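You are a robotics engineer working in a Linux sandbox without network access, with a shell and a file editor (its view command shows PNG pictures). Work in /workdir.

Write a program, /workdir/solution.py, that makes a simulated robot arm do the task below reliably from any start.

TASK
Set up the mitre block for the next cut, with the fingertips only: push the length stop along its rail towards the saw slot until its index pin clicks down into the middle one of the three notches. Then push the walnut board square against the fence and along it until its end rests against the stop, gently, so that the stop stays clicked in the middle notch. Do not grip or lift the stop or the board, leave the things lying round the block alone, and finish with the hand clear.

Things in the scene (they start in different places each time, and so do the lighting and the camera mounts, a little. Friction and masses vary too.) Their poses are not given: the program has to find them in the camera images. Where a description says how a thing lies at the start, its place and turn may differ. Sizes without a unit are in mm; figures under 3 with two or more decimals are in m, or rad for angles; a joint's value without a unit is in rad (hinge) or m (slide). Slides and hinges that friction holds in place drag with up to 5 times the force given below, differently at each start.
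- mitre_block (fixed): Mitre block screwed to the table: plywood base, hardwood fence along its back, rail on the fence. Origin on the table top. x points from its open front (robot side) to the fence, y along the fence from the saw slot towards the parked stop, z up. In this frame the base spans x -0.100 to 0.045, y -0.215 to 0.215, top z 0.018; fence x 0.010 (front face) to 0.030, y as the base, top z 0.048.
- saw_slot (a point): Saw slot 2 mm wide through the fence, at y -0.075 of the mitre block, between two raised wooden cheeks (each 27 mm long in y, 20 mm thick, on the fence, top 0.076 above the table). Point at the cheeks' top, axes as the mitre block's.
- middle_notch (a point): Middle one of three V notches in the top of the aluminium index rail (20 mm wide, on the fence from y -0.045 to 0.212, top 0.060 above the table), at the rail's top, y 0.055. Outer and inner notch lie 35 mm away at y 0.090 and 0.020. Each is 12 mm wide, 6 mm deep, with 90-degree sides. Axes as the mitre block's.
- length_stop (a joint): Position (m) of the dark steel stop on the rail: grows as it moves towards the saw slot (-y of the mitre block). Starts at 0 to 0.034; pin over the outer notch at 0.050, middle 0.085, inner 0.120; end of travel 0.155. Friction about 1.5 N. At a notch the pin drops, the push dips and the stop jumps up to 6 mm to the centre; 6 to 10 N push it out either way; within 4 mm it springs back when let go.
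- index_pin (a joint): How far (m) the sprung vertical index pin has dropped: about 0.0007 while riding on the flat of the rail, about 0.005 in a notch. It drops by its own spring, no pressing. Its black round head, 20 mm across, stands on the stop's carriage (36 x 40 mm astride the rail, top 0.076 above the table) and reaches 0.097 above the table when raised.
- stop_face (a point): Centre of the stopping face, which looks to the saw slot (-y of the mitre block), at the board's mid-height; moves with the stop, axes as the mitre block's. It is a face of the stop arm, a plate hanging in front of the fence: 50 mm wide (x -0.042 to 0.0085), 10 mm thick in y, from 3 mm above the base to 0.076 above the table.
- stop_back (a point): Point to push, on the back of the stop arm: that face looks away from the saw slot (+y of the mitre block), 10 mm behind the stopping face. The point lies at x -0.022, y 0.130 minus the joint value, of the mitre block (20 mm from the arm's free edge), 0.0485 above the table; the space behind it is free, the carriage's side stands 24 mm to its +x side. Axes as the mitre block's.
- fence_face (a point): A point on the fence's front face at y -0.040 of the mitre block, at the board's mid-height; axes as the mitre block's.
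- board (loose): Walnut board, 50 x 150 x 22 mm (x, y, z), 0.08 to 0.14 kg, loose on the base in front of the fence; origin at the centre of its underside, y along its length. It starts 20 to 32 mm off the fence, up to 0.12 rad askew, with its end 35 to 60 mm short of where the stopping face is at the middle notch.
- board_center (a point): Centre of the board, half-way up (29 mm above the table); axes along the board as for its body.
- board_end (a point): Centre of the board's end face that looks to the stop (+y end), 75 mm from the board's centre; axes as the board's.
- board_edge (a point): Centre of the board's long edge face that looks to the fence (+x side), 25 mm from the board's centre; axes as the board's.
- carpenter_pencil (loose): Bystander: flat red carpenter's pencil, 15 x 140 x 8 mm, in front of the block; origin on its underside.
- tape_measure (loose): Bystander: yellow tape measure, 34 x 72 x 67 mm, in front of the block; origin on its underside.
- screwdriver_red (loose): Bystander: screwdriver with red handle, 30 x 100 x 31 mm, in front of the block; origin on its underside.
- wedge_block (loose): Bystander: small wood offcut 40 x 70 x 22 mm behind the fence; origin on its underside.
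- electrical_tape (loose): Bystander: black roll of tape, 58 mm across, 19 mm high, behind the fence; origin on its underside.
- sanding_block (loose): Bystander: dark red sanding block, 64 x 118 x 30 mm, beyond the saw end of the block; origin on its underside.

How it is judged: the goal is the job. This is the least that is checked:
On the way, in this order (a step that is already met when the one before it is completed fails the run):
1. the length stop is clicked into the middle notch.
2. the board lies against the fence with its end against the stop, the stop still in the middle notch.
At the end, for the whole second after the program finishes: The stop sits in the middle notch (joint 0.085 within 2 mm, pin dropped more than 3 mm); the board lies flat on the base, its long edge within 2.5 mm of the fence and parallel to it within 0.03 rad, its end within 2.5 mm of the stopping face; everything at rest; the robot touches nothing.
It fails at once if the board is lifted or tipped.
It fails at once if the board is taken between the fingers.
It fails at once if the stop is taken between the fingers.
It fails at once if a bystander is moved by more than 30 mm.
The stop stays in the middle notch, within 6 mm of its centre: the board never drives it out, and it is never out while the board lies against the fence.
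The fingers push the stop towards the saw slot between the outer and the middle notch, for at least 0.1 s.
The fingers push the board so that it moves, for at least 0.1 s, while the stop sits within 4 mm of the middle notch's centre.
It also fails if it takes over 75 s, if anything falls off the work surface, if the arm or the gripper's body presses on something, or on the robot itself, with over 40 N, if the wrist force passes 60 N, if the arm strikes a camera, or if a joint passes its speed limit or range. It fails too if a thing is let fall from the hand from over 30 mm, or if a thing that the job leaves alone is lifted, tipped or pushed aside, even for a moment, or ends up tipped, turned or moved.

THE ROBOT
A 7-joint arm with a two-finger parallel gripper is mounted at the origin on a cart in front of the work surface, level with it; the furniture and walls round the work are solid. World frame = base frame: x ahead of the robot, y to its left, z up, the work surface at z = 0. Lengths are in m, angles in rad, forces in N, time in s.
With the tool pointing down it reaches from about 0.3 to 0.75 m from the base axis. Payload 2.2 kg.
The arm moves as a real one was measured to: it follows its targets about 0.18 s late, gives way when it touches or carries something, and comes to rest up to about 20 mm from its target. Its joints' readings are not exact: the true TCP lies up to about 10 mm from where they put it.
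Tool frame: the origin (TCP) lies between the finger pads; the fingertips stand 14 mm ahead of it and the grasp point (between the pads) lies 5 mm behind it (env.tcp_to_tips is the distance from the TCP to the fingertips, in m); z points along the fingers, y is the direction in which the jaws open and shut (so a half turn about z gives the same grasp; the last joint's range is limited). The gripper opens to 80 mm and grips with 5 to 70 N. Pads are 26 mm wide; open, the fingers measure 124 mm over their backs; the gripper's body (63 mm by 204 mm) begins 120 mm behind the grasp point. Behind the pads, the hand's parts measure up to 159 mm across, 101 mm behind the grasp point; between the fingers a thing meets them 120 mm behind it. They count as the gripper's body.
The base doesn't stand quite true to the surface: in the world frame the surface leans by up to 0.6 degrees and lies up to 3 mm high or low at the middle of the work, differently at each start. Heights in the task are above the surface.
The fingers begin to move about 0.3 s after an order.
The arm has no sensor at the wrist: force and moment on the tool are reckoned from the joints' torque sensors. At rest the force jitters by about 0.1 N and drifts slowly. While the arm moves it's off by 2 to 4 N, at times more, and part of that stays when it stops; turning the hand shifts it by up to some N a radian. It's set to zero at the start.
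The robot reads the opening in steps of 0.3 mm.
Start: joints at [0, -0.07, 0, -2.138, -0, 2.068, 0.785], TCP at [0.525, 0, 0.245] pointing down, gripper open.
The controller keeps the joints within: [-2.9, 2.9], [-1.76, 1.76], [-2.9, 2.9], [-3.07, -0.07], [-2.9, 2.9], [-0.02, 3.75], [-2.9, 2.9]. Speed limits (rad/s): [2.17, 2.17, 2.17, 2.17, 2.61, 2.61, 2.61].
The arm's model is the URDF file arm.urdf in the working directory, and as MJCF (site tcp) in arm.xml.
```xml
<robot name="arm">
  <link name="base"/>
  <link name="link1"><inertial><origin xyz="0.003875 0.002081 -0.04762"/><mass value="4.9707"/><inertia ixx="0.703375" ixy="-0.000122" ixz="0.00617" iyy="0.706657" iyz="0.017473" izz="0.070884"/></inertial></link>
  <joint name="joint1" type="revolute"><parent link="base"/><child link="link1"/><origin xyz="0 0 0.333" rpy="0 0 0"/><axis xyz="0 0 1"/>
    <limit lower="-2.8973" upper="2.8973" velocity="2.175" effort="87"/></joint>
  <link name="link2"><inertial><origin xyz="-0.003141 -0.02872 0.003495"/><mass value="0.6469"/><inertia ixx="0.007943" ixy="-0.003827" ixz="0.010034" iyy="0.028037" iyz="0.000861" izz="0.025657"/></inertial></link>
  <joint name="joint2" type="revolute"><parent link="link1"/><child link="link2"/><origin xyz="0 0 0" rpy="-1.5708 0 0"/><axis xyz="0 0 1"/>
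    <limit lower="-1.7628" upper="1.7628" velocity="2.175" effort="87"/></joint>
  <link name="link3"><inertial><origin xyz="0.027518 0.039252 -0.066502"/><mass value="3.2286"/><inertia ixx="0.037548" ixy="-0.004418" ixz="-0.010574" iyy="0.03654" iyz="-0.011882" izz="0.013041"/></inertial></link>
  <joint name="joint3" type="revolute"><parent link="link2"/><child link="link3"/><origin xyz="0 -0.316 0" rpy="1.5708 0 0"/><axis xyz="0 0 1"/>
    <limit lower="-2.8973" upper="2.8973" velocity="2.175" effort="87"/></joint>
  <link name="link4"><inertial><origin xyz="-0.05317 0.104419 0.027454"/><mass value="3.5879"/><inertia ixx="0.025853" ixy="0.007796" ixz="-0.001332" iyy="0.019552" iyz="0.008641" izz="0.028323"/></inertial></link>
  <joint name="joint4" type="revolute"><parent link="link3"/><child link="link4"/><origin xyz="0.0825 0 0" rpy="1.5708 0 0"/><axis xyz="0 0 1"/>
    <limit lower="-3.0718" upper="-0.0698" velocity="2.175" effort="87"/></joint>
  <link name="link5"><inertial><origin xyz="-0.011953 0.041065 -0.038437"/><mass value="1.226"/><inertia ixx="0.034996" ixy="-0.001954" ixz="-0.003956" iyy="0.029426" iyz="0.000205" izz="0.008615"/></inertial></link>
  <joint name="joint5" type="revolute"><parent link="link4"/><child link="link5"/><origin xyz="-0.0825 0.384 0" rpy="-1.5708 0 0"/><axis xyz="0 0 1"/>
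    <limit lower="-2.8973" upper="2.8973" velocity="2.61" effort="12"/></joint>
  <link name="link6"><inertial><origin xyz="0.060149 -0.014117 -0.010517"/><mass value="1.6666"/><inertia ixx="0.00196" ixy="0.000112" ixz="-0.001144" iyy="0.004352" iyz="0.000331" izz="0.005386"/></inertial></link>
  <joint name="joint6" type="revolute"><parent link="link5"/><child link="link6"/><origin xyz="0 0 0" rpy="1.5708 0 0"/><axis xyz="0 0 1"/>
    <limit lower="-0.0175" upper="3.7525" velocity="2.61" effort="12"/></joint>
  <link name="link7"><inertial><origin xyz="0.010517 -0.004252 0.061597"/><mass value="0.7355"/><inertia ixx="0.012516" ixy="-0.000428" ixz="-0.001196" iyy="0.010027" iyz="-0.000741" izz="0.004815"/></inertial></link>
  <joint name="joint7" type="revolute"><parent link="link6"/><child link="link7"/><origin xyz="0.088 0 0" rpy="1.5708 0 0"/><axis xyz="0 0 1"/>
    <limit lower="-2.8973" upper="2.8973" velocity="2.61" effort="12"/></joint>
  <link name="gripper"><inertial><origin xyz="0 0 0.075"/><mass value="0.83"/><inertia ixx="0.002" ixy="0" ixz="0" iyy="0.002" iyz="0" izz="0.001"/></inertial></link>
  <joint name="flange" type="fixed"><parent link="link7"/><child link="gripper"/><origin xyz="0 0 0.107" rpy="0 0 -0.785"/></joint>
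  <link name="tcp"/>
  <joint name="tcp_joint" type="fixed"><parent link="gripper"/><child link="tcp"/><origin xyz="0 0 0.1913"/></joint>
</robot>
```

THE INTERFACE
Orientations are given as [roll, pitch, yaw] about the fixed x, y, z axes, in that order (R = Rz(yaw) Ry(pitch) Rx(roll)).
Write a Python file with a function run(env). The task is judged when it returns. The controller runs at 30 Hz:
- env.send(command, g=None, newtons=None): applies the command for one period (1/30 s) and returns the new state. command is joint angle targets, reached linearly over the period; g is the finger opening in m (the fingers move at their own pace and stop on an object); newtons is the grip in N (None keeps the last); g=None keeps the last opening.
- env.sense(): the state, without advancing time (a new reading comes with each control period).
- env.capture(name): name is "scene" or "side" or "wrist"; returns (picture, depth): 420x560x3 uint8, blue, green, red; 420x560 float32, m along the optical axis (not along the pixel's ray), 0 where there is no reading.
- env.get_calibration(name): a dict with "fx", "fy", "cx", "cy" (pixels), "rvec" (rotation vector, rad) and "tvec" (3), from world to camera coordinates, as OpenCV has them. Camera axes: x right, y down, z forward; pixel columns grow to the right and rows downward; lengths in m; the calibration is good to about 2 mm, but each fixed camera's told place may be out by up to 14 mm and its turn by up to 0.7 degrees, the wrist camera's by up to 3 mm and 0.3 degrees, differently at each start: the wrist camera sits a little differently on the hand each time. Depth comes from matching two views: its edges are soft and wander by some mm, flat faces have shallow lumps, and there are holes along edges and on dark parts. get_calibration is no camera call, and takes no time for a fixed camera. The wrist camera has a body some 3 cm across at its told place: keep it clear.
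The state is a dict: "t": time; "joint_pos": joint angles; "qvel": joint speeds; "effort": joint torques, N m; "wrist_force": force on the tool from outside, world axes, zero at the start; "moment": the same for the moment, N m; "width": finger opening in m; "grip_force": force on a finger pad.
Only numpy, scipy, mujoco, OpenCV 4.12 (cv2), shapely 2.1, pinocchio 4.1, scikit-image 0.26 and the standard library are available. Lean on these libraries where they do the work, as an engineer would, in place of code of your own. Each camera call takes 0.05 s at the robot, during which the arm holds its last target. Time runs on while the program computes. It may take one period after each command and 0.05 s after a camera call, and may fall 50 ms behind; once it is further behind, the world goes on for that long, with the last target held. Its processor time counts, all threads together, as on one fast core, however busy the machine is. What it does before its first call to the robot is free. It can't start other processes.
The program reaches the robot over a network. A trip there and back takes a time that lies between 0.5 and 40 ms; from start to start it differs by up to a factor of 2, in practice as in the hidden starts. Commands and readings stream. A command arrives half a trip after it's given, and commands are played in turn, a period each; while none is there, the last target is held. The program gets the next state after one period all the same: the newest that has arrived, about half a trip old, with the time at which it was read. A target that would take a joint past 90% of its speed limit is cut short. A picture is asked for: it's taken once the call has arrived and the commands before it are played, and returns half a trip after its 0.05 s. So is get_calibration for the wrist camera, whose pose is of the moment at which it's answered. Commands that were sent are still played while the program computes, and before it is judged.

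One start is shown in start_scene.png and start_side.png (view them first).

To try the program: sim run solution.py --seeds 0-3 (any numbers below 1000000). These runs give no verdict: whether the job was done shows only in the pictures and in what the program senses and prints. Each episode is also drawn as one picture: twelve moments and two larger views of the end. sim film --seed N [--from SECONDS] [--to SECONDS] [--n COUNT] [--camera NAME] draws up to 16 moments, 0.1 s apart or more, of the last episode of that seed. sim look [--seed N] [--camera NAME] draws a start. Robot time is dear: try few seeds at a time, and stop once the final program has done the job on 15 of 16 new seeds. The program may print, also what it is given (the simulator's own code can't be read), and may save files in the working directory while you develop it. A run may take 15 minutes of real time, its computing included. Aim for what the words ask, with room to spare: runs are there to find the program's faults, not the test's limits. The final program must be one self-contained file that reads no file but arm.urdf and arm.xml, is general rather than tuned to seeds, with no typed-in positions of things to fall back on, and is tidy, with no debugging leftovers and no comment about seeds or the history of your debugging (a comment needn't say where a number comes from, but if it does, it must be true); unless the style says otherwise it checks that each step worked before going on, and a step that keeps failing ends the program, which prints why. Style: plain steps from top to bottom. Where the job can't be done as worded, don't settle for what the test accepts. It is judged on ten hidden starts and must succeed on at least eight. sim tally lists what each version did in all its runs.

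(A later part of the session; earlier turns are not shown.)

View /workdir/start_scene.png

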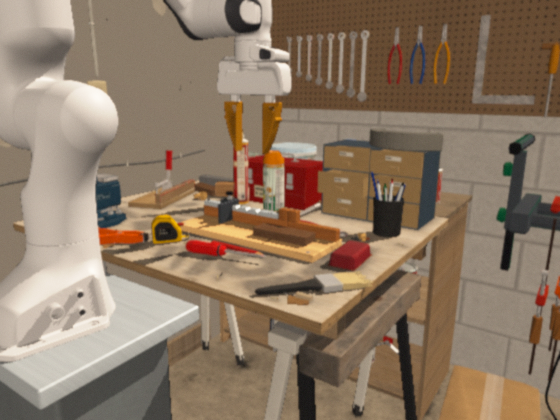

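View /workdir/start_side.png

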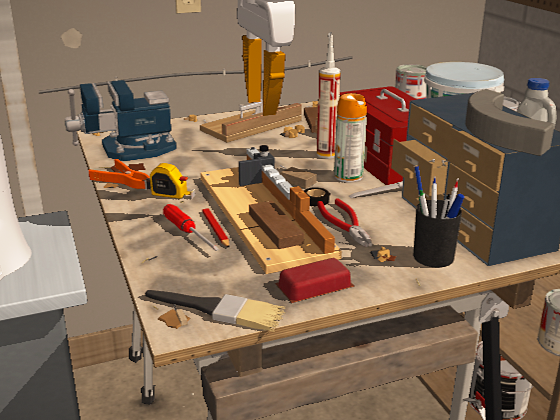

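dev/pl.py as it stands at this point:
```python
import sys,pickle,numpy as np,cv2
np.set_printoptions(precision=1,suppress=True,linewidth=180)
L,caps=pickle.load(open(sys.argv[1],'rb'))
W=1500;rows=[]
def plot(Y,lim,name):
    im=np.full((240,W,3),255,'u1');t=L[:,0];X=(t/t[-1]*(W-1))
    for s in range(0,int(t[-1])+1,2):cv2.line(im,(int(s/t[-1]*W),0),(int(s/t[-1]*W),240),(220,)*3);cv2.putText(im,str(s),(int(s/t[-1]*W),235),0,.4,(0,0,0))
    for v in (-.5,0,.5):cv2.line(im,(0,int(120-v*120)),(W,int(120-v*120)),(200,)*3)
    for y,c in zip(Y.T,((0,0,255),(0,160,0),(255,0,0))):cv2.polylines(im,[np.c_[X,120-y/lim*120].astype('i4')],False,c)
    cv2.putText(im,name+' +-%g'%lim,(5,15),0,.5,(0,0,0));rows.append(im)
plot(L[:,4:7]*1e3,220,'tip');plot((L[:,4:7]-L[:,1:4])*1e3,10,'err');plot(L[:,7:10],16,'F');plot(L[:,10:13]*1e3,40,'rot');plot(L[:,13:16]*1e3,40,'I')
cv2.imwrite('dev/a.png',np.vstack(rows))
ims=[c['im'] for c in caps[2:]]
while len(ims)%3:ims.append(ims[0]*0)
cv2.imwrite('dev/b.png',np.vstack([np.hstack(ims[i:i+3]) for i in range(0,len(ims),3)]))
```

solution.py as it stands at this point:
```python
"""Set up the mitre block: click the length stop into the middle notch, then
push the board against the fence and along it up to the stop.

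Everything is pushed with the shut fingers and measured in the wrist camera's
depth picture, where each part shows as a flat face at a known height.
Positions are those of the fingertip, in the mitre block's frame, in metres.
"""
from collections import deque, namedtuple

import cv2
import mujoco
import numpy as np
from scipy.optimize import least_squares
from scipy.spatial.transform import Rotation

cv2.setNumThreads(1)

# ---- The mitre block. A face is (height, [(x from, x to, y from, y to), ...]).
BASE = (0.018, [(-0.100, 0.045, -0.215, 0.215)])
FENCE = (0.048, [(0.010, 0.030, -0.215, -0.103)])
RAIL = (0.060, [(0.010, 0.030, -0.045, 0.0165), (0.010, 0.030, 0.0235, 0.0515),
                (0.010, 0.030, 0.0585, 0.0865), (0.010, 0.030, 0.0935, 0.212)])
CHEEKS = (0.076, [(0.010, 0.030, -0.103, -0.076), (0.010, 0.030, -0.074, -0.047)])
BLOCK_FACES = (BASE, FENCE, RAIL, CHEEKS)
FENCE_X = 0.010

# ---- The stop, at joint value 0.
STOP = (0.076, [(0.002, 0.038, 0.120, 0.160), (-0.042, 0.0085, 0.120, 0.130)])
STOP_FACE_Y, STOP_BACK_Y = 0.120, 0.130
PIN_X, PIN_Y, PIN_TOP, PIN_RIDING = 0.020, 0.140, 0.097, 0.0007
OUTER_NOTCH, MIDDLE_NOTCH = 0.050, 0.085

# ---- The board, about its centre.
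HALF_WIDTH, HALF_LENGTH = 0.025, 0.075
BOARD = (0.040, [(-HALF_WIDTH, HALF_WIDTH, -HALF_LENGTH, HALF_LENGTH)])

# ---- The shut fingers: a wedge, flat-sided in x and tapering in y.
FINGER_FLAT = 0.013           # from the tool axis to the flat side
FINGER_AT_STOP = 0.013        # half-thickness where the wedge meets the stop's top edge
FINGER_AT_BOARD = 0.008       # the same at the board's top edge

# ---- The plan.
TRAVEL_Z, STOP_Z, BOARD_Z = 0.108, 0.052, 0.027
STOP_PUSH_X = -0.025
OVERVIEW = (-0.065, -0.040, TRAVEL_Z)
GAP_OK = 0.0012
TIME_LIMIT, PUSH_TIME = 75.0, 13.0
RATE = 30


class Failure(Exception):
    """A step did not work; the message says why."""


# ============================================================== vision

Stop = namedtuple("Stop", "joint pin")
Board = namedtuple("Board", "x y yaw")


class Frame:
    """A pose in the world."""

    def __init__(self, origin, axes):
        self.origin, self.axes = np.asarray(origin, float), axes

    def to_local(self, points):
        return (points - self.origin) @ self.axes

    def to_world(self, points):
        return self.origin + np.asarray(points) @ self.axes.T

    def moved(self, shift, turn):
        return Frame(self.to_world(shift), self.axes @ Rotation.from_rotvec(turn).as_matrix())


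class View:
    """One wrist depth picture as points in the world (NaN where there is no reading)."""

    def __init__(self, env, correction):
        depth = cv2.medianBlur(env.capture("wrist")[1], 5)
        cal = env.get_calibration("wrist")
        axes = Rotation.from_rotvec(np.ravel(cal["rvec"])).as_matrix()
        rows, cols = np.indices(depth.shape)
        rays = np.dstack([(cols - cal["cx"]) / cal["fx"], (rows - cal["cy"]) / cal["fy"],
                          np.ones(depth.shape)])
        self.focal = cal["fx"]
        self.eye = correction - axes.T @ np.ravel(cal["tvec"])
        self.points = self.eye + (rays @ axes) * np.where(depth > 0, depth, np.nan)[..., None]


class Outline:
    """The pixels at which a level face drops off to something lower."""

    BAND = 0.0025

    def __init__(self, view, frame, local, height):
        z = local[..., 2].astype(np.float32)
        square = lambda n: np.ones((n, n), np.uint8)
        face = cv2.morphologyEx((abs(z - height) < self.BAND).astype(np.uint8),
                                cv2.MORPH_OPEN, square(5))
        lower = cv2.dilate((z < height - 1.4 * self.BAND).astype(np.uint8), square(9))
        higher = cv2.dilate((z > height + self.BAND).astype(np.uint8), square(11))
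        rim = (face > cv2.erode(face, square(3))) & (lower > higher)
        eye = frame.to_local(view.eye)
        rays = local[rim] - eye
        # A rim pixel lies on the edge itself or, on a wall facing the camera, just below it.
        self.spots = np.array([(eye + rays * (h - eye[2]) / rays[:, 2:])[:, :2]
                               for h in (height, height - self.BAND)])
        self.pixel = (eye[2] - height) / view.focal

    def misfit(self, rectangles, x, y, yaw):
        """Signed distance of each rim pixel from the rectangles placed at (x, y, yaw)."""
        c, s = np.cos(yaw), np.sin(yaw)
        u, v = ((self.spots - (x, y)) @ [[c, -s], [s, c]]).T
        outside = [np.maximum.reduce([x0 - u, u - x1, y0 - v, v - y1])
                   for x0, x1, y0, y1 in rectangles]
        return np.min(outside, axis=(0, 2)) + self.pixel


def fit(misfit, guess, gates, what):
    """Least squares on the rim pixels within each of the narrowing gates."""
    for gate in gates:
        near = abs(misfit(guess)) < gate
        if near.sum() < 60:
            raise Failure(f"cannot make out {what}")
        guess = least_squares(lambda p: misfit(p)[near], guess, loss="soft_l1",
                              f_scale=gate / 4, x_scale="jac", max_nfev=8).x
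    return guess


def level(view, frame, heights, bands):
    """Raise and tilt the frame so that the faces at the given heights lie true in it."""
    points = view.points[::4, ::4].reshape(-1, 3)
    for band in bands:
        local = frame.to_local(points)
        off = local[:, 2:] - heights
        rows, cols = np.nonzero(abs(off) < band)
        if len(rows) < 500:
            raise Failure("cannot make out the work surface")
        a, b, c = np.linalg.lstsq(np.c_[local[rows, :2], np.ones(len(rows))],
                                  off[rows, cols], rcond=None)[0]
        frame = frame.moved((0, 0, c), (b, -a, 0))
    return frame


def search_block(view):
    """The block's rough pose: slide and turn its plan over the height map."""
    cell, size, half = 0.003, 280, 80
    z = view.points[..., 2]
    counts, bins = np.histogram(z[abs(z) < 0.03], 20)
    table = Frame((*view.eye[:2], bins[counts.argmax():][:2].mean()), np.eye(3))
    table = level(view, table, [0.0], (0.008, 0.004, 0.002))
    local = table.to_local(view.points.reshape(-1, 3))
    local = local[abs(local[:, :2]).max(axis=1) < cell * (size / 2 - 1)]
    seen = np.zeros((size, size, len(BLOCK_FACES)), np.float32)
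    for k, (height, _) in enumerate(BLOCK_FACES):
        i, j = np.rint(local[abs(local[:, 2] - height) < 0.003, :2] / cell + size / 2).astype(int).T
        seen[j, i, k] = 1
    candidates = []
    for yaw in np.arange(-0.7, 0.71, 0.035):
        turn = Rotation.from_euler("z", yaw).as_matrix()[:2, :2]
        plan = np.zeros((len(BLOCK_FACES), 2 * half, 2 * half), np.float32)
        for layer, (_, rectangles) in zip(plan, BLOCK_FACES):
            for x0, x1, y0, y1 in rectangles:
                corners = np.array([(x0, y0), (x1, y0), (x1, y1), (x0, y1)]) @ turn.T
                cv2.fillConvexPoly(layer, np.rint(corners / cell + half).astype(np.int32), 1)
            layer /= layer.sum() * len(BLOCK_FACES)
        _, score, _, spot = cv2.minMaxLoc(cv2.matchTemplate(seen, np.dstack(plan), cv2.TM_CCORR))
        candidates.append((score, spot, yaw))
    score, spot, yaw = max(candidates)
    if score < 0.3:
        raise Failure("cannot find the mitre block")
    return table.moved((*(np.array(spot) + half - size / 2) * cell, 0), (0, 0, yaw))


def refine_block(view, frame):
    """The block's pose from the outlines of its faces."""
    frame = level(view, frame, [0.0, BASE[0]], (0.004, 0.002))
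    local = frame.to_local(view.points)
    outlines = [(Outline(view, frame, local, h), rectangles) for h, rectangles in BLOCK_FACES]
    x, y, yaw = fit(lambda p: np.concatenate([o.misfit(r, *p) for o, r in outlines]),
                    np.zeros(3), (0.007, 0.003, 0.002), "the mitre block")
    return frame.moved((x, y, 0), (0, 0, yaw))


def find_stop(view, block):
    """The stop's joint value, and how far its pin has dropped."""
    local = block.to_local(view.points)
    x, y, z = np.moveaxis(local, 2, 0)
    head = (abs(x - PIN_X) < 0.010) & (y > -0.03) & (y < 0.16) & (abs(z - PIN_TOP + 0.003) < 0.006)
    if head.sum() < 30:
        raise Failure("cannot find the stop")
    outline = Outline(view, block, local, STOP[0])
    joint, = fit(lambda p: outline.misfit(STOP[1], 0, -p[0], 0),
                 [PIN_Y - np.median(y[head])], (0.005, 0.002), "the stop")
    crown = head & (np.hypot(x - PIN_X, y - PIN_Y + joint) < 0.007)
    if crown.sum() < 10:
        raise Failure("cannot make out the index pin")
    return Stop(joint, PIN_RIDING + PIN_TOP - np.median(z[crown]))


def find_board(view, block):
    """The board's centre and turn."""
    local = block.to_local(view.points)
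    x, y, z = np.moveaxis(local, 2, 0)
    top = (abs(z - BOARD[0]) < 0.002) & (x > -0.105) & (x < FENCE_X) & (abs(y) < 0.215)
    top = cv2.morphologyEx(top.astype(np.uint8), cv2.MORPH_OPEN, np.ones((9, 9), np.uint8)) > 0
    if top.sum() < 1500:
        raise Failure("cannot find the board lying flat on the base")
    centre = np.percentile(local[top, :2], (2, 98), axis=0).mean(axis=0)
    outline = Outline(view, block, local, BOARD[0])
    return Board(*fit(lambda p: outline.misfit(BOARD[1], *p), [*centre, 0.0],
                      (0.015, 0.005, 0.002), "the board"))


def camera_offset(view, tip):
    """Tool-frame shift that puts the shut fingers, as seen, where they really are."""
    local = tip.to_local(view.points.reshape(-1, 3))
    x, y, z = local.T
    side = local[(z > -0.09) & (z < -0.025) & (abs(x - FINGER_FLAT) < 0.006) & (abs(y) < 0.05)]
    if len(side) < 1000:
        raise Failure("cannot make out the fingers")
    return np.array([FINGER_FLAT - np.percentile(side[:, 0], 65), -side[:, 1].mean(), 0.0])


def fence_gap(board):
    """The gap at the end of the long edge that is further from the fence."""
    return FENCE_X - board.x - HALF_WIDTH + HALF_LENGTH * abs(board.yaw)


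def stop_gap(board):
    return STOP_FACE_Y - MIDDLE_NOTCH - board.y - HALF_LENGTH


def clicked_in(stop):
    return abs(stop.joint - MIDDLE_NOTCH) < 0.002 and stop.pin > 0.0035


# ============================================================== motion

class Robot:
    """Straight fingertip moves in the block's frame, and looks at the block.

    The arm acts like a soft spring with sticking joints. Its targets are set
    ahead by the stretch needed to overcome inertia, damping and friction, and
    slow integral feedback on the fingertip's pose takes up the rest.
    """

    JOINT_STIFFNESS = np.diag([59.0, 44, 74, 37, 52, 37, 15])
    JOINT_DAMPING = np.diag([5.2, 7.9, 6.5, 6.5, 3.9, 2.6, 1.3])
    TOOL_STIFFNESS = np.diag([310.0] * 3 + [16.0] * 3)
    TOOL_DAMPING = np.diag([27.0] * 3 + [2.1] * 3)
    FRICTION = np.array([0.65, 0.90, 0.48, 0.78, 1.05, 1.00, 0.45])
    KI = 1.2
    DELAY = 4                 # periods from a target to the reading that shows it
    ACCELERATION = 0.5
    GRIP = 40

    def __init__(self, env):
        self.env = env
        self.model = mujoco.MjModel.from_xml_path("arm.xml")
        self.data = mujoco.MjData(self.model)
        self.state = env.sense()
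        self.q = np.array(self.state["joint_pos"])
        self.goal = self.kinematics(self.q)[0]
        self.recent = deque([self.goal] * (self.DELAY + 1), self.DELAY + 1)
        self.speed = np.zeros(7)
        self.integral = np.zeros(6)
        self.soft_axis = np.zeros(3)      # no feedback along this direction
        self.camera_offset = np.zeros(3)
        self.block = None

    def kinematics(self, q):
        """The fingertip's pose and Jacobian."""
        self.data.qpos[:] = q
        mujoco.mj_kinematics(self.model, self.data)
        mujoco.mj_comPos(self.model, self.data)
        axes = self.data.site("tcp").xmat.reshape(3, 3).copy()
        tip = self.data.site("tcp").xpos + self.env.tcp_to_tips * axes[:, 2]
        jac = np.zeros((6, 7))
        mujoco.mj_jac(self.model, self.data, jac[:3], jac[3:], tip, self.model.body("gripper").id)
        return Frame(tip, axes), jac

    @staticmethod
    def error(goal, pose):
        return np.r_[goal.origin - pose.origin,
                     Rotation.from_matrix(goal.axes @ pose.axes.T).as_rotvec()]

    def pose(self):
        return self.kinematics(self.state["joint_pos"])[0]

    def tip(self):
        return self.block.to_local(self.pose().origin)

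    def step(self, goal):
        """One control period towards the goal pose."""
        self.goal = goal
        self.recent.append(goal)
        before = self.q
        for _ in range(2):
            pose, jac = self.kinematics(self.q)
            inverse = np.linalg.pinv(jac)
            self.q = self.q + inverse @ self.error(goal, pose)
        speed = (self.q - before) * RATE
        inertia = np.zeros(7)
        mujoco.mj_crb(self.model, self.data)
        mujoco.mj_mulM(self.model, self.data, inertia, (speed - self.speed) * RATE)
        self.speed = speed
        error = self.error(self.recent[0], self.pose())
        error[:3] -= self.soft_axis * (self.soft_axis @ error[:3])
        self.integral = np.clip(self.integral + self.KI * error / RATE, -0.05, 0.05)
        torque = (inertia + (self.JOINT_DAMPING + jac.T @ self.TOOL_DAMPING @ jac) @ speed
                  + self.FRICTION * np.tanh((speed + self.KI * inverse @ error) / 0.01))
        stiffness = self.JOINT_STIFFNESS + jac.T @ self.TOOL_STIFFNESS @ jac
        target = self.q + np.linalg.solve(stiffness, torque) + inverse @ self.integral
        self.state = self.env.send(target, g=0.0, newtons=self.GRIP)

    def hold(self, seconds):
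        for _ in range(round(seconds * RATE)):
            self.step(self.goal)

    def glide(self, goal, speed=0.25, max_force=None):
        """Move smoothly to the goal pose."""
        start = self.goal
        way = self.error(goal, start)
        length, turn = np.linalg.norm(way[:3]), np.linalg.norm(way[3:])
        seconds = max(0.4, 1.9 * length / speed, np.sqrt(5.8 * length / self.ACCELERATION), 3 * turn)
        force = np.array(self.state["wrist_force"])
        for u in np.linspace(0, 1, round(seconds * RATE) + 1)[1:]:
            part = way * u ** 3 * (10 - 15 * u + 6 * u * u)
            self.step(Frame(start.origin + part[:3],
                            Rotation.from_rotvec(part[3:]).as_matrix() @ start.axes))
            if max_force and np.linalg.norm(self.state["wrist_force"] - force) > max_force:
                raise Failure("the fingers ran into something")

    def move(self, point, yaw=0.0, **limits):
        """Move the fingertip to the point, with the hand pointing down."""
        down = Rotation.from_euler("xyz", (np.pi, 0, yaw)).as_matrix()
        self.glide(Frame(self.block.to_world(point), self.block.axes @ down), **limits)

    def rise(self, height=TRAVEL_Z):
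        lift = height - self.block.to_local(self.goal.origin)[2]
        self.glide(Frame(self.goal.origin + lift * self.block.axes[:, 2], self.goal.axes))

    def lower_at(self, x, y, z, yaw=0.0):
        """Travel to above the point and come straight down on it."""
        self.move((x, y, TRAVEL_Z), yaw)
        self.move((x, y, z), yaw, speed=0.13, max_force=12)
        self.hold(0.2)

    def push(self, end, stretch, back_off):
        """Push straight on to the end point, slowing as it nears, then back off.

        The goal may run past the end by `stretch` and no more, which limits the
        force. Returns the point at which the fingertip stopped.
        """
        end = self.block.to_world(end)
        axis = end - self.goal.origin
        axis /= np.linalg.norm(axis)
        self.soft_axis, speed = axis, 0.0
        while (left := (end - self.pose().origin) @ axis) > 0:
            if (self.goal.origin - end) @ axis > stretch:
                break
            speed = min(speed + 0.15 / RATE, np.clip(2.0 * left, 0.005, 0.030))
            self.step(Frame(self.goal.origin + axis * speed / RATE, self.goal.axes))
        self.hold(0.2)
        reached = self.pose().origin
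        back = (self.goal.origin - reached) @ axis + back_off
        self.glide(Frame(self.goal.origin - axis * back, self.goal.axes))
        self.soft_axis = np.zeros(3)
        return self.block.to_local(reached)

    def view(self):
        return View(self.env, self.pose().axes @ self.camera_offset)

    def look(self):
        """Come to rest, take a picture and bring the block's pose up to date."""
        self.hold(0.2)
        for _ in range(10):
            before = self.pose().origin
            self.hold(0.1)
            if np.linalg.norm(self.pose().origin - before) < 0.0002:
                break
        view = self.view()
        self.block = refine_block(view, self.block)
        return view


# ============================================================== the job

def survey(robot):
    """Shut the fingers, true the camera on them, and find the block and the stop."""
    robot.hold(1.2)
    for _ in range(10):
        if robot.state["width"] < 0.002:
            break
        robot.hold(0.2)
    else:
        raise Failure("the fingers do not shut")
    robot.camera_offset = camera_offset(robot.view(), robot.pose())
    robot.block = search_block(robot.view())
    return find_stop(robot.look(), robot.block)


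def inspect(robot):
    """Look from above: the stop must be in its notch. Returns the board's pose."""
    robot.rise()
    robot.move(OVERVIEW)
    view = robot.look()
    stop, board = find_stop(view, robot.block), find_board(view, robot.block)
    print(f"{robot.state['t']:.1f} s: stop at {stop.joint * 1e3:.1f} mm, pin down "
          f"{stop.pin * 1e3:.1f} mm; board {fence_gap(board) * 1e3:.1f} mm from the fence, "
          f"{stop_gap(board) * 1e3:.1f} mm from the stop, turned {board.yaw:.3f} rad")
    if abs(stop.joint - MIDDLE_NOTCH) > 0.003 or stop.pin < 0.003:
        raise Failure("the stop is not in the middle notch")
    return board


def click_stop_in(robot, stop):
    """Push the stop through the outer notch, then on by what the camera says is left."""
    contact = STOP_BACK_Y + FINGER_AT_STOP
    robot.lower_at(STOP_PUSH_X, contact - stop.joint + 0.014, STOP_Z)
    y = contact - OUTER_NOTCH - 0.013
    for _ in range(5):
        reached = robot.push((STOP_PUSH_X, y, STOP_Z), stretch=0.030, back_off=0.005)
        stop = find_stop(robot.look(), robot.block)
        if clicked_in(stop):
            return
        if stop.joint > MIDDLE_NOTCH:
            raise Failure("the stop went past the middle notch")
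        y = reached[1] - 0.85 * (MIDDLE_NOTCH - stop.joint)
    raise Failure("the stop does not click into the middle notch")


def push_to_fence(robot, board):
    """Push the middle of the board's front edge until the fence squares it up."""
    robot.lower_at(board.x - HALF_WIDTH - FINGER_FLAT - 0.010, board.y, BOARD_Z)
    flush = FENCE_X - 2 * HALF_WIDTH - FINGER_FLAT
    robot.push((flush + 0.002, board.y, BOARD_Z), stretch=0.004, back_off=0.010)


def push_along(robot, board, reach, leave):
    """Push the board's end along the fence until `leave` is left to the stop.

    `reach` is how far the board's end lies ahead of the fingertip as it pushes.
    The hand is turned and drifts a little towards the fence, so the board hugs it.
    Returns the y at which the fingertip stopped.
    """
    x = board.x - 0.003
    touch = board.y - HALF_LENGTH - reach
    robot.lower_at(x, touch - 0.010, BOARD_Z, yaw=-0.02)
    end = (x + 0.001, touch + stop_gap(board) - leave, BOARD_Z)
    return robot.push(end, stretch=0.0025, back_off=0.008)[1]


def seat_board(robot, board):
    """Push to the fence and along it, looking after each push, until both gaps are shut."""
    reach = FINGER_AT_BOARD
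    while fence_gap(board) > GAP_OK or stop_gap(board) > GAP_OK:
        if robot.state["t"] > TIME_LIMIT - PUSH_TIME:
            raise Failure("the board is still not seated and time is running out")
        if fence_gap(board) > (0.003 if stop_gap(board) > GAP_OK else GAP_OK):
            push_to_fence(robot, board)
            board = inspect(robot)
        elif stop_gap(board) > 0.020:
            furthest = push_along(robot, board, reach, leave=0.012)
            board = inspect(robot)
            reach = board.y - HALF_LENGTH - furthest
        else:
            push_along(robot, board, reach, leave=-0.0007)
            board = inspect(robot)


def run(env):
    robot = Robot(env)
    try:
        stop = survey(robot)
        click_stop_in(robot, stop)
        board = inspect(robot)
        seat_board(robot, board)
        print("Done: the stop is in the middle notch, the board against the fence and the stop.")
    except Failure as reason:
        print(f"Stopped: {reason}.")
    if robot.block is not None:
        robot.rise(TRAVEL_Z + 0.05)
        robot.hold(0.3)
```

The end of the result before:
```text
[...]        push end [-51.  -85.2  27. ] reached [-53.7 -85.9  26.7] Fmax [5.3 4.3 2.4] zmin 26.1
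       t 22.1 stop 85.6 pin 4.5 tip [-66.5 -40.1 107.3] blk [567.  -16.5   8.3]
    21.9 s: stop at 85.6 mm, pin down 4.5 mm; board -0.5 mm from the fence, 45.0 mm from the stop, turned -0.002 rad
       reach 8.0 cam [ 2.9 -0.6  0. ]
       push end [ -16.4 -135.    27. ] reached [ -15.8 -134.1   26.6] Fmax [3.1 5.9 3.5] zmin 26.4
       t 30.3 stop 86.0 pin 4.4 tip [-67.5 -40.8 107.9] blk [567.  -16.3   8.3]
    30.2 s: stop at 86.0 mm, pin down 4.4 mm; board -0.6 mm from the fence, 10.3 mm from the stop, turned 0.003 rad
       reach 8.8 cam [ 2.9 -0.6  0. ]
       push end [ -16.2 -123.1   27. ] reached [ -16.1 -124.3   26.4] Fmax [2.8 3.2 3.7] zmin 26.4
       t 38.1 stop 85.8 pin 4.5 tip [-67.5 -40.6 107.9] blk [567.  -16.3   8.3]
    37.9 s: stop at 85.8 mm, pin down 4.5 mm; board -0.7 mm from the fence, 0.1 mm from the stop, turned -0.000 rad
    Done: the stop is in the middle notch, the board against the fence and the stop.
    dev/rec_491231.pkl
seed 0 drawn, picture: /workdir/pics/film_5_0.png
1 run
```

```bash
cd /workdir; python dev/pl.py dev/rec_491231.pkl
```

View /workdir/dev/a.png

View /workdir/dev/b.png

View /workdir/pics/film_5_0.png

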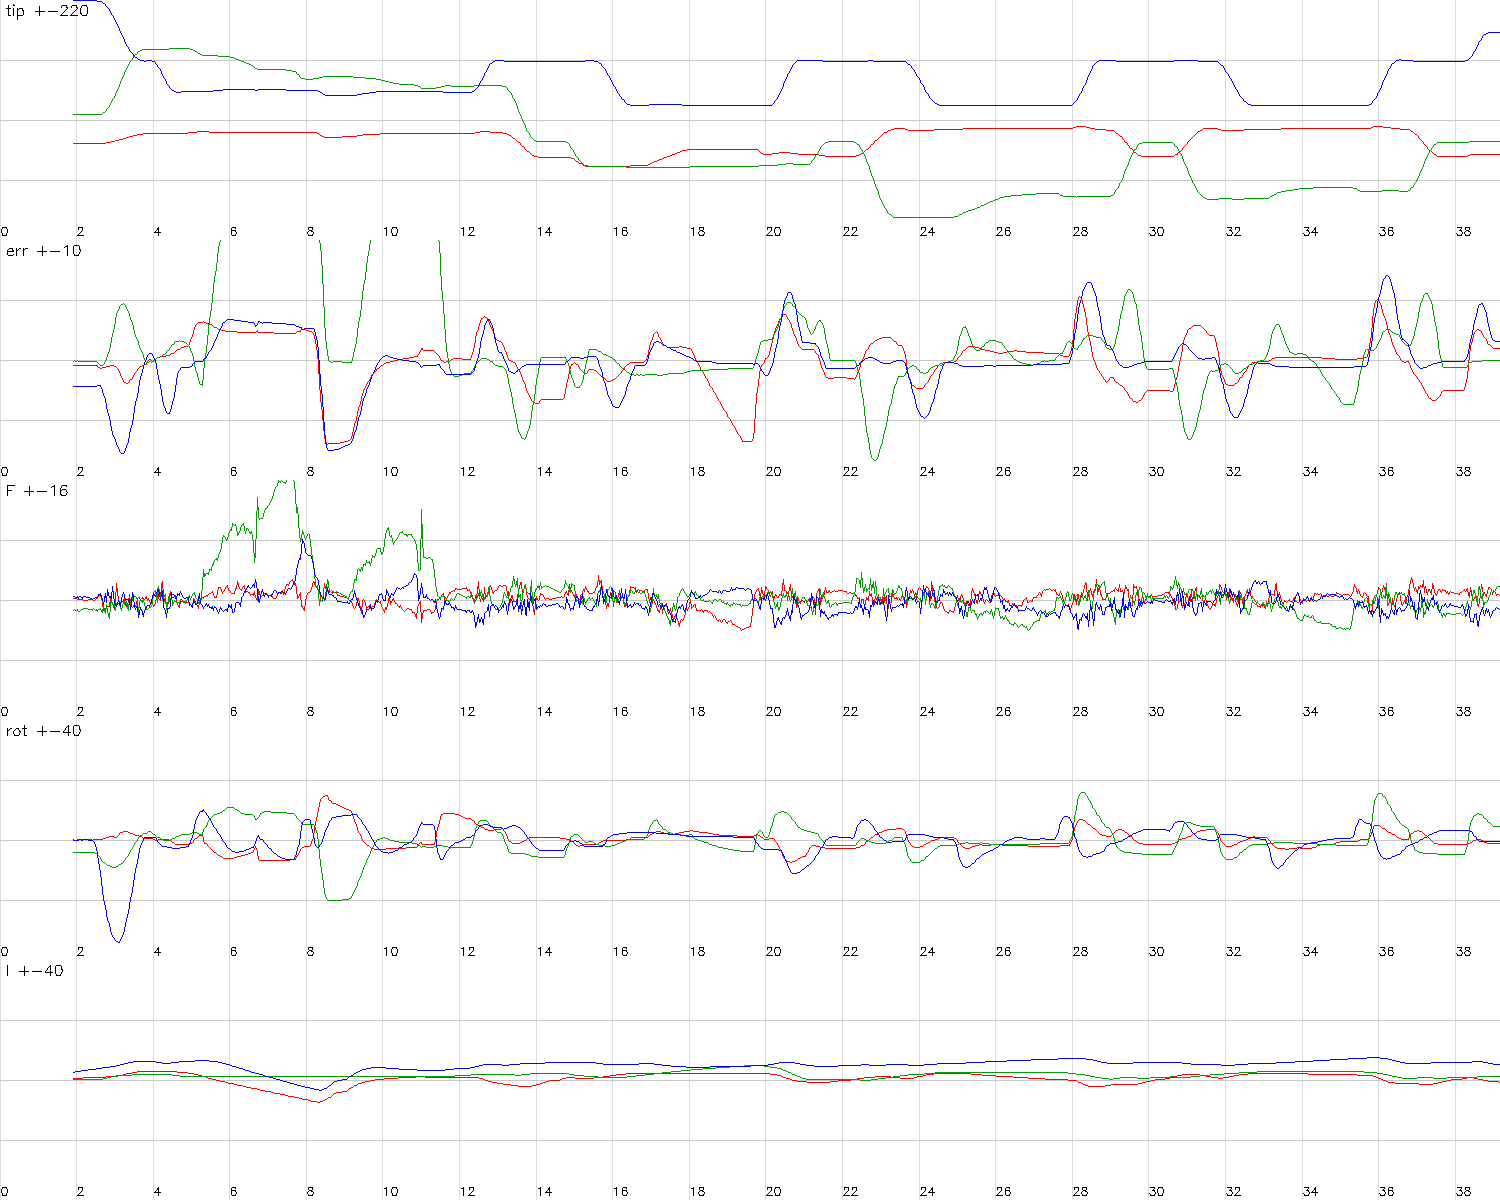

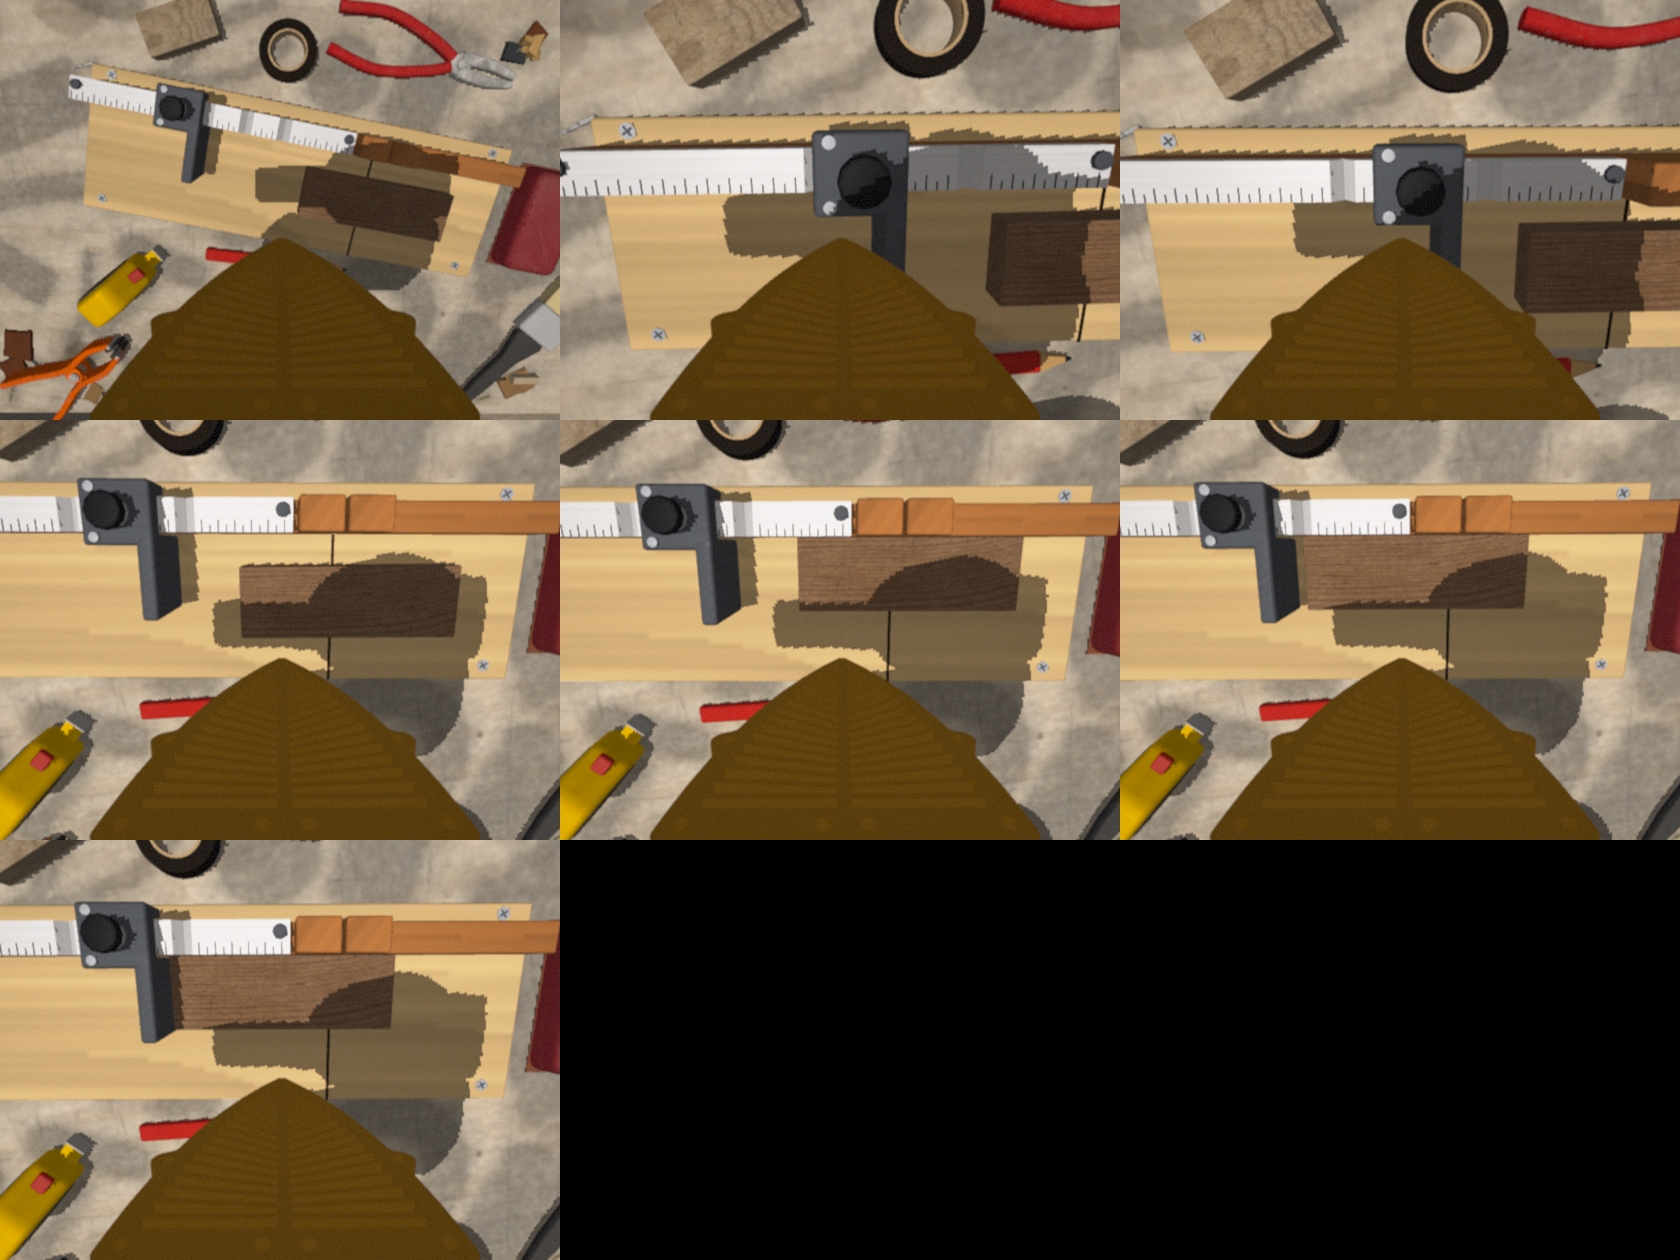

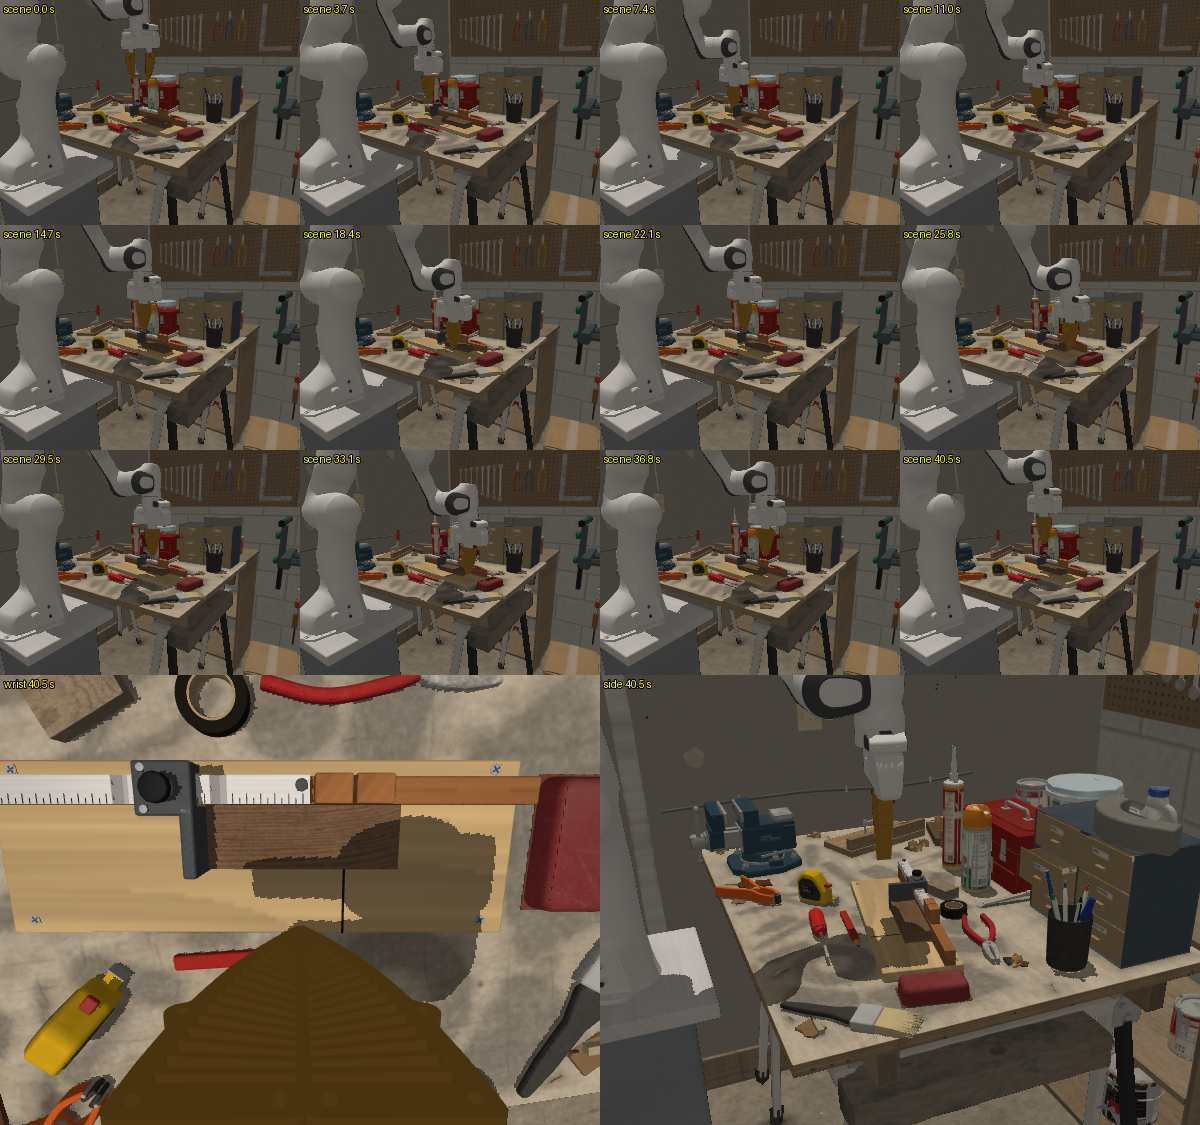

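```bash
cd /workdir; python - <<'E'
s=open('solution.py').read()
s=s.replace('''        error[:3] -= self.soft_axis * (self.soft_axis @ error[:3])
        self.integral = np.clip(self.integral + self.KI * error / RATE, -0.05, 0.05)
''','''        stretch = self.push_axis @ error[:3]
        error[:3] -= stretch * self.push_axis
        if stretch < 0.004:       # pressed harder, friction pins the fingers and it would wind up
            self.integral = np.clip(self.integral + self.KI * error / RATE, -0.05, 0.05)
''').replace("soft_axis","push_axis")
s=s.replace("lift = height - self.block.to_local(self.goal.origin)[2]","lift = max(0.0, height - self.block.to_local(self.goal.origin)[2])")
s=s.replace('''        if clicked_in(stop):
            return
        if stop.joint > MIDDLE_NOTCH:
''','''        if clicked_in(stop):
            return
        if stop.joint > MIDDLE_NOTCH + 0.001:
''')
s=s.replace("stop.pin > 0.0035","stop.pin > 0.0033")
s=s.replace("    if abs(stop.joint - MIDDLE_NOTCH) > 0.003 or stop.pin < 0.003:","    if abs(stop.joint - MIDDLE_NOTCH) > 0.003 or stop.pin < 0.003:")
a=s.index('        elif stop_gap(board) > 0.020');b=s.index('def run')
s=s[:a]+'''        else:
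            # A long push stops short, to measure the reach for the gentle last one.
            leave = 0.010 if stop_gap(board) > 0.020 else -0.0007
            reached = push_along(robot, board, reach, leave)
            board = inspect(robot)
            reach = board.y - HALF_LENGTH - reached


'''+s[b:]
s=s.replace("GAP_OK = 0.0012","GAP_OK = 0.0010")
open('solution.py','w').write(s)
E
cat solution.py dev/wrap.txt > dev/try.py; sim run dev/try.py --seeds 1-4
```

```text
seed 1: ran (53.1 s, 0.65 s of it while the program computed)
  peaks (forces smoothed over 0.04 s; joint_speed as a share of its limit): {'wrist_N': 11.88, 'joint_speed': 0.24}
  printed:
       t 2.1 stop 12.0 pin 0.8 tip [-15.6   9.6 220. ] blk [540.2  -8.7   6.1]
       push end [-25.  80.  52.] reached [-23.8  72.3  52.5] Fmax [ 4.1 13.2  3.4] zmin 51.9
       t 8.7 stop 72.2 pin 0.8 tip [-23.4  77.3  52.7] blk [540.7  -6.8   5.9]
       push end [-25.   61.4  52. ] reached [-24.9  58.9  52.6] Fmax [2.6 7.5 2.1] zmin 52.5
       t 11.1 stop 84.1 pin 5.1 tip [-24.7  64.1  52.5] blk [540.6  -6.9   5.8]
       t 13.4 stop 86.5 pin 5.2 tip [-65.7 -37.5 107.6] blk [539.9  -7.    5.5]
    13.3 s: stop at 86.5 mm, pin down 5.2 mm; board 27.0 mm from the fence, 40.2 mm from the stop, turned 0.011 rad
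       push end [-51.  -80.2  27. ] reached [-52.9 -81.7  27. ] Fmax [4.7 2.4 2.8] zmin 25.7
       t 21.0 stop 86.5 pin 5.1 tip [-67.  -39.9 106.6] blk [539.8  -7.    5.5]
    20.9 s: stop at 86.5 mm, pin down 5.1 mm; board -1.2 mm from the fence, 40.0 mm from the stop, turned -0.002 rad
       reach 8.0 cam [2.2 2.6 0. ]
       push end [ -15.7 -133.    27. ] reached [ -15.5 -132.3   26.9] Fmax [2.5 3.1 2.7] zmin 26.1
       t 29.2 stop 86.7 pin 5.2 tip [-68.2 -40.7 107.5] blk [539.9  -6.9   5.5]
    29.1 s: stop at 86.7 mm, pin down 5.2 mm; board 0.8 mm from the fence, 9.9 mm from the stop, turned -0.014 rad
       reach 7.5 cam [2.2 2.6 0. ]
       push end [ -16.7 -121.8   27. ] reached [ -15.8 -123.3   27.2] Fmax [1.8 3.7 1.1] zmin 26.3
       t 36.8 stop 86.5 pin 5.1 tip [-68.2 -40.5 107.5] blk [539.8  -6.9   5.5]
    36.7 s: stop at 86.5 mm, pin down 5.1 mm; board 1.7 mm from the fence, 0.9 mm from the stop, turned -0.019 rad
       push end [-51.  -40.9  27. ] reached [-52.7 -42.   26.8] Fmax [5.3 2.5 1.2] zmin 25.9
       t 43.3 stop 86.7 pin 5.1 tip [-64.7 -38.1 106.3] blk [539.8  -6.8   5.5]
    43.2 s: stop at 86.7 mm, pin down 5.1 mm; board -0.5 mm from the fence, 1.4 mm from the stop, turned 0.006 rad
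       reach 7.4 cam [2.2 2.6 0. ]
       push end [ -16.  -121.7   27. ] reached [ -15.1 -123.1   27.1] Fmax [3.1 3.3 1.7] zmin 26.4
       t 50.7 stop 86.5 pin 5.2 tip [-68.2 -40.5 107.5] blk [539.8  -7.    5.5]
    50.6 s: stop at 86.5 mm, pin down 5.2 mm; board -0.8 mm from the fence, 0.3 mm from the stop, turned 0.003 rad
    Done: the stop is in the middle notch, the board against the fence and the stop.
    dev/rec_504607.pkl
seed 2: ran (40.2 s, 0.63 s of it while the program computed)
  peaks (forces smoothed over 0.04 s; joint_speed as a share of its limit): {'wrist_N': 12.2, 'joint_speed': 0.23}
  printed:
       t 2.1 stop 20.8 pin 0.8 tip [-26.3 -26.8 221.5] blk [558.1  22.    4.8]
       push end [-25.  80.  52.] reached [-21.8  73.   56.7] Fmax [ 5.1 11.8  4.1] zmin 52.2
       t 8.7 stop 71.0 pin 0.6 tip [-24.5  78.1  53.8] blk [557.5  24.8   5.4]
       push end [-25.   61.1  52. ] reached [-23.6  59.5  52.5] Fmax [1.4 9.8 2.6] zmin 51.8
       t 11.0 stop 84.0 pin 4.8 tip [-24.8  65.3  51.8] blk [557.5  24.8   5.3]
       t 13.4 stop 86.7 pin 5.0 tip [-67.8 -39.  107.5] blk [558.   24.6   4.9]
    13.3 s: stop at 86.7 mm, pin down 5.0 mm; board 26.8 mm from the fence, 55.9 mm from the stop, turned -0.053 rad
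       push end [-51.  -95.9  27. ] reached [-53.3 -96.1  26.7] Fmax [6.1 2.8 3.3] zmin 25.9
       t 21.4 stop 86.3 pin 5.1 tip [-65.8 -40.4 106.7] blk [558.   24.5   4.9]
    21.2 s: stop at 86.3 mm, pin down 5.1 mm; board -0.6 mm from the fence, 55.7 mm from the stop, turned 0.006 rad
       reach 8.0 cam [3.3 0.2 0. ]
       push end [ -15.9 -133.    27. ] reached [ -15.3 -132.3   26.9] Fmax [2.3 5.4 4.8] zmin 26.5
       t 30.1 stop 86.3 pin 5.1 tip [-66.5 -43.2 107.6] blk [558.   24.5   4.8]
    30.0 s: stop at 86.3 mm, pin down 5.1 mm; board -0.6 mm from the fence, 9.7 mm from the stop, turned 0.005 rad
       reach 7.7 cam [3.3 0.2 0. ]
       push end [ -16. -122.   27.] reached [ -17.  -122.6   27.7] Fmax [3.2 3.6 2.4] zmin 27.7
       t 37.8 stop 86.5 pin 5.0 tip [-66.4 -43.  107.5] blk [558.1  24.6   4.8]
    37.7 s: stop at 86.5 mm, pin down 5.0 mm; board -0.8 mm from the fence, 0.3 mm from the stop, turned 0.000 rad
    Done: the stop is in the middle notch, the board against the fence and the stop.
    dev/rec_506354.pkl
seed 3: ran (39.98 s, 0.53 s of it while the program computed)
  peaks (forces smoothed over 0.04 s; joint_speed as a share of its limit): {'wrist_N': 10.68, 'joint_speed': 0.21}
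  printed:
       t 2.1 stop 3.9 pin 0.8 tip [ -1.6  29.6 220.7] blk [531.6 -30.8   5.5]
       push end [-25.  80.  52.] reached [-23.3  71.4  52.8] Fmax [ 4.2 11.8  3.3] zmin 52.0
       t 9.0 stop 72.1 pin 0.8 tip [-24.5  76.6  52.2] blk [531.7 -29.    4.9]
       push end [-25.   60.4  52. ] reached [-24.6  58.9  51.7] Fmax [2.1 5.8 3.3] zmin 51.7
       t 11.1 stop 83.7 pin 5.2 tip [-24.7  63.6  51.7] blk [531.8 -29.1   4.9]
       t 13.4 stop 86.7 pin 5.2 tip [-66.2 -36.5 107.8] blk [531.1 -28.9   4.8]
    13.3 s: stop at 86.7 mm, pin down 5.2 mm; board 30.4 mm from the fence, 48.8 mm from the stop, turned 0.059 rad
       push end [-51.  -88.8  27. ] reached [-52.7 -89.9  27. ] Fmax [4.9 2.6 2.7] zmin 25.8
       t 21.3 stop 86.9 pin 5.3 tip [-66.7 -40.5 106.9] blk [531.  -28.7   4.8]
    21.2 s: stop at 86.9 mm, pin down 5.3 mm; board -1.7 mm from the fence, 50.1 mm from the stop, turned -0.001 rad
       reach 8.0 cam [0.8 0.4 0. ]
       push end [ -15.3 -133.    27. ] reached [ -15.  -132.4   26.9] Fmax [1.8 2.8 3.5] zmin 26.3
       t 29.9 stop 86.7 pin 5.2 tip [-67.8 -41.  107.7] blk [531.2 -28.8   4.8]
    29.8 s: stop at 86.7 mm, pin down 5.2 mm; board 0.1 mm from the fence, 10.1 mm from the stop, turned -0.008 rad
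       reach 7.3 cam [0.8 0.4 0. ]
       push end [ -16.6 -121.6   27. ] reached [ -15.6 -122.9   27.1] Fmax [2.9 2.1 2.3] zmin 26.5
       t 37.6 stop 86.6 pin 5.3 tip [-67.9 -40.7 107.7] blk [531.1 -28.8   4.8]
    37.4 s: stop at 86.6 mm, pin down 5.3 mm; board 0.8 mm from the fence, 0.3 mm from the stop, turned -0.013 rad
    Done: the stop is in the middle notch, the board against the fence and the stop.
    dev/rec_508918.pkl
seed 4: ran (40.18 s, 0.62 s of it while the program computed)
  peaks (forces smoothed over 0.04 s; joint_speed as a share of its limit): {'wrist_N': 12.2, 'joint_speed': 0.2}
  printed:
       t 2.1 stop 13.3 pin 0.7 tip [-54.3 -17.9 220. ] blk [578.4  17.2   6. ]
       push end [-25.  80.  52.] reached [-22.3  72.2  54.4] Fmax [ 2.4 12.4  2.4] zmin 51.6
       t 9.0 stop 72.4 pin 0.7 tip [-24.3  76.8  53.2] blk [578.3  18.7   6.2]
       push end [-25.   61.5  52. ] reached [-24.6  60.7  51.5] Fmax [2.6 9.9 2. ] zmin 51.4
       t 11.3 stop 84.0 pin 5.0 tip [-25.1  65.9  51.5] blk [578.3  18.9   6.2]
       t 13.7 stop 86.1 pin 5.0 tip [-67.1 -39.1 107.6] blk [577.9  18.7   5.7]
    13.6 s: stop at 86.1 mm, pin down 5.0 mm; board 26.8 mm from the fence, 52.2 mm from the stop, turned 0.015 rad
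       push end [-51.  -92.2  27. ] reached [-53.2 -93.6  26.7] Fmax [3.3 1.8 3.9] zmin 25.8
       t 21.5 stop 86.3 pin 5.0 tip [-66.3 -39.1 107. ] blk [577.9  18.9   5.7]
    21.4 s: stop at 86.3 mm, pin down 5.0 mm; board -0.7 mm from the fence, 52.8 mm from the stop, turned 0.004 rad
       reach 8.0 cam [0.3 0.4 0. ]
       push end [ -16. -133.   27.] reached [ -15.8 -132.4   26.8] Fmax [2.5 2.9 2.8] zmin 26.1
       t 30.1 stop 86.1 pin 4.9 tip [-68.  -41.1 107.5] blk [577.9  18.8   5.7]
    30.0 s: stop at 86.1 mm, pin down 4.9 mm; board 0.3 mm from the fence, 7.6 mm from the stop, turned -0.007 rad
       reach 9.8 cam [0.3 0.4 0. ]
       push end [ -16.8 -124.1   27. ] reached [ -15.9 -124.8   27. ] Fmax [2.  4.7 1.1] zmin 26.6
       t 37.8 stop 86.4 pin 5.0 tip [-68.1 -40.9 107.5] blk [578.   18.9   5.7]
    37.6 s: stop at 86.4 mm, pin down 5.0 mm; board 0.5 mm from the fence, 0.5 mm from the stop, turned -0.006 rad
    Done: the stop is in the middle notch, the board against the fence and the stop.
    dev/rec_512226.pkl
seed 1 drawn, picture: /workdir/pics/film_9_1.png
seed 2 drawn, picture: /workdir/pics/film_9_2.png
seed 3 drawn, picture: /workdir/pics/film_9_3.png
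seed 4 drawn, picture: /workdir/pics/film_9_4.png
4 run
```

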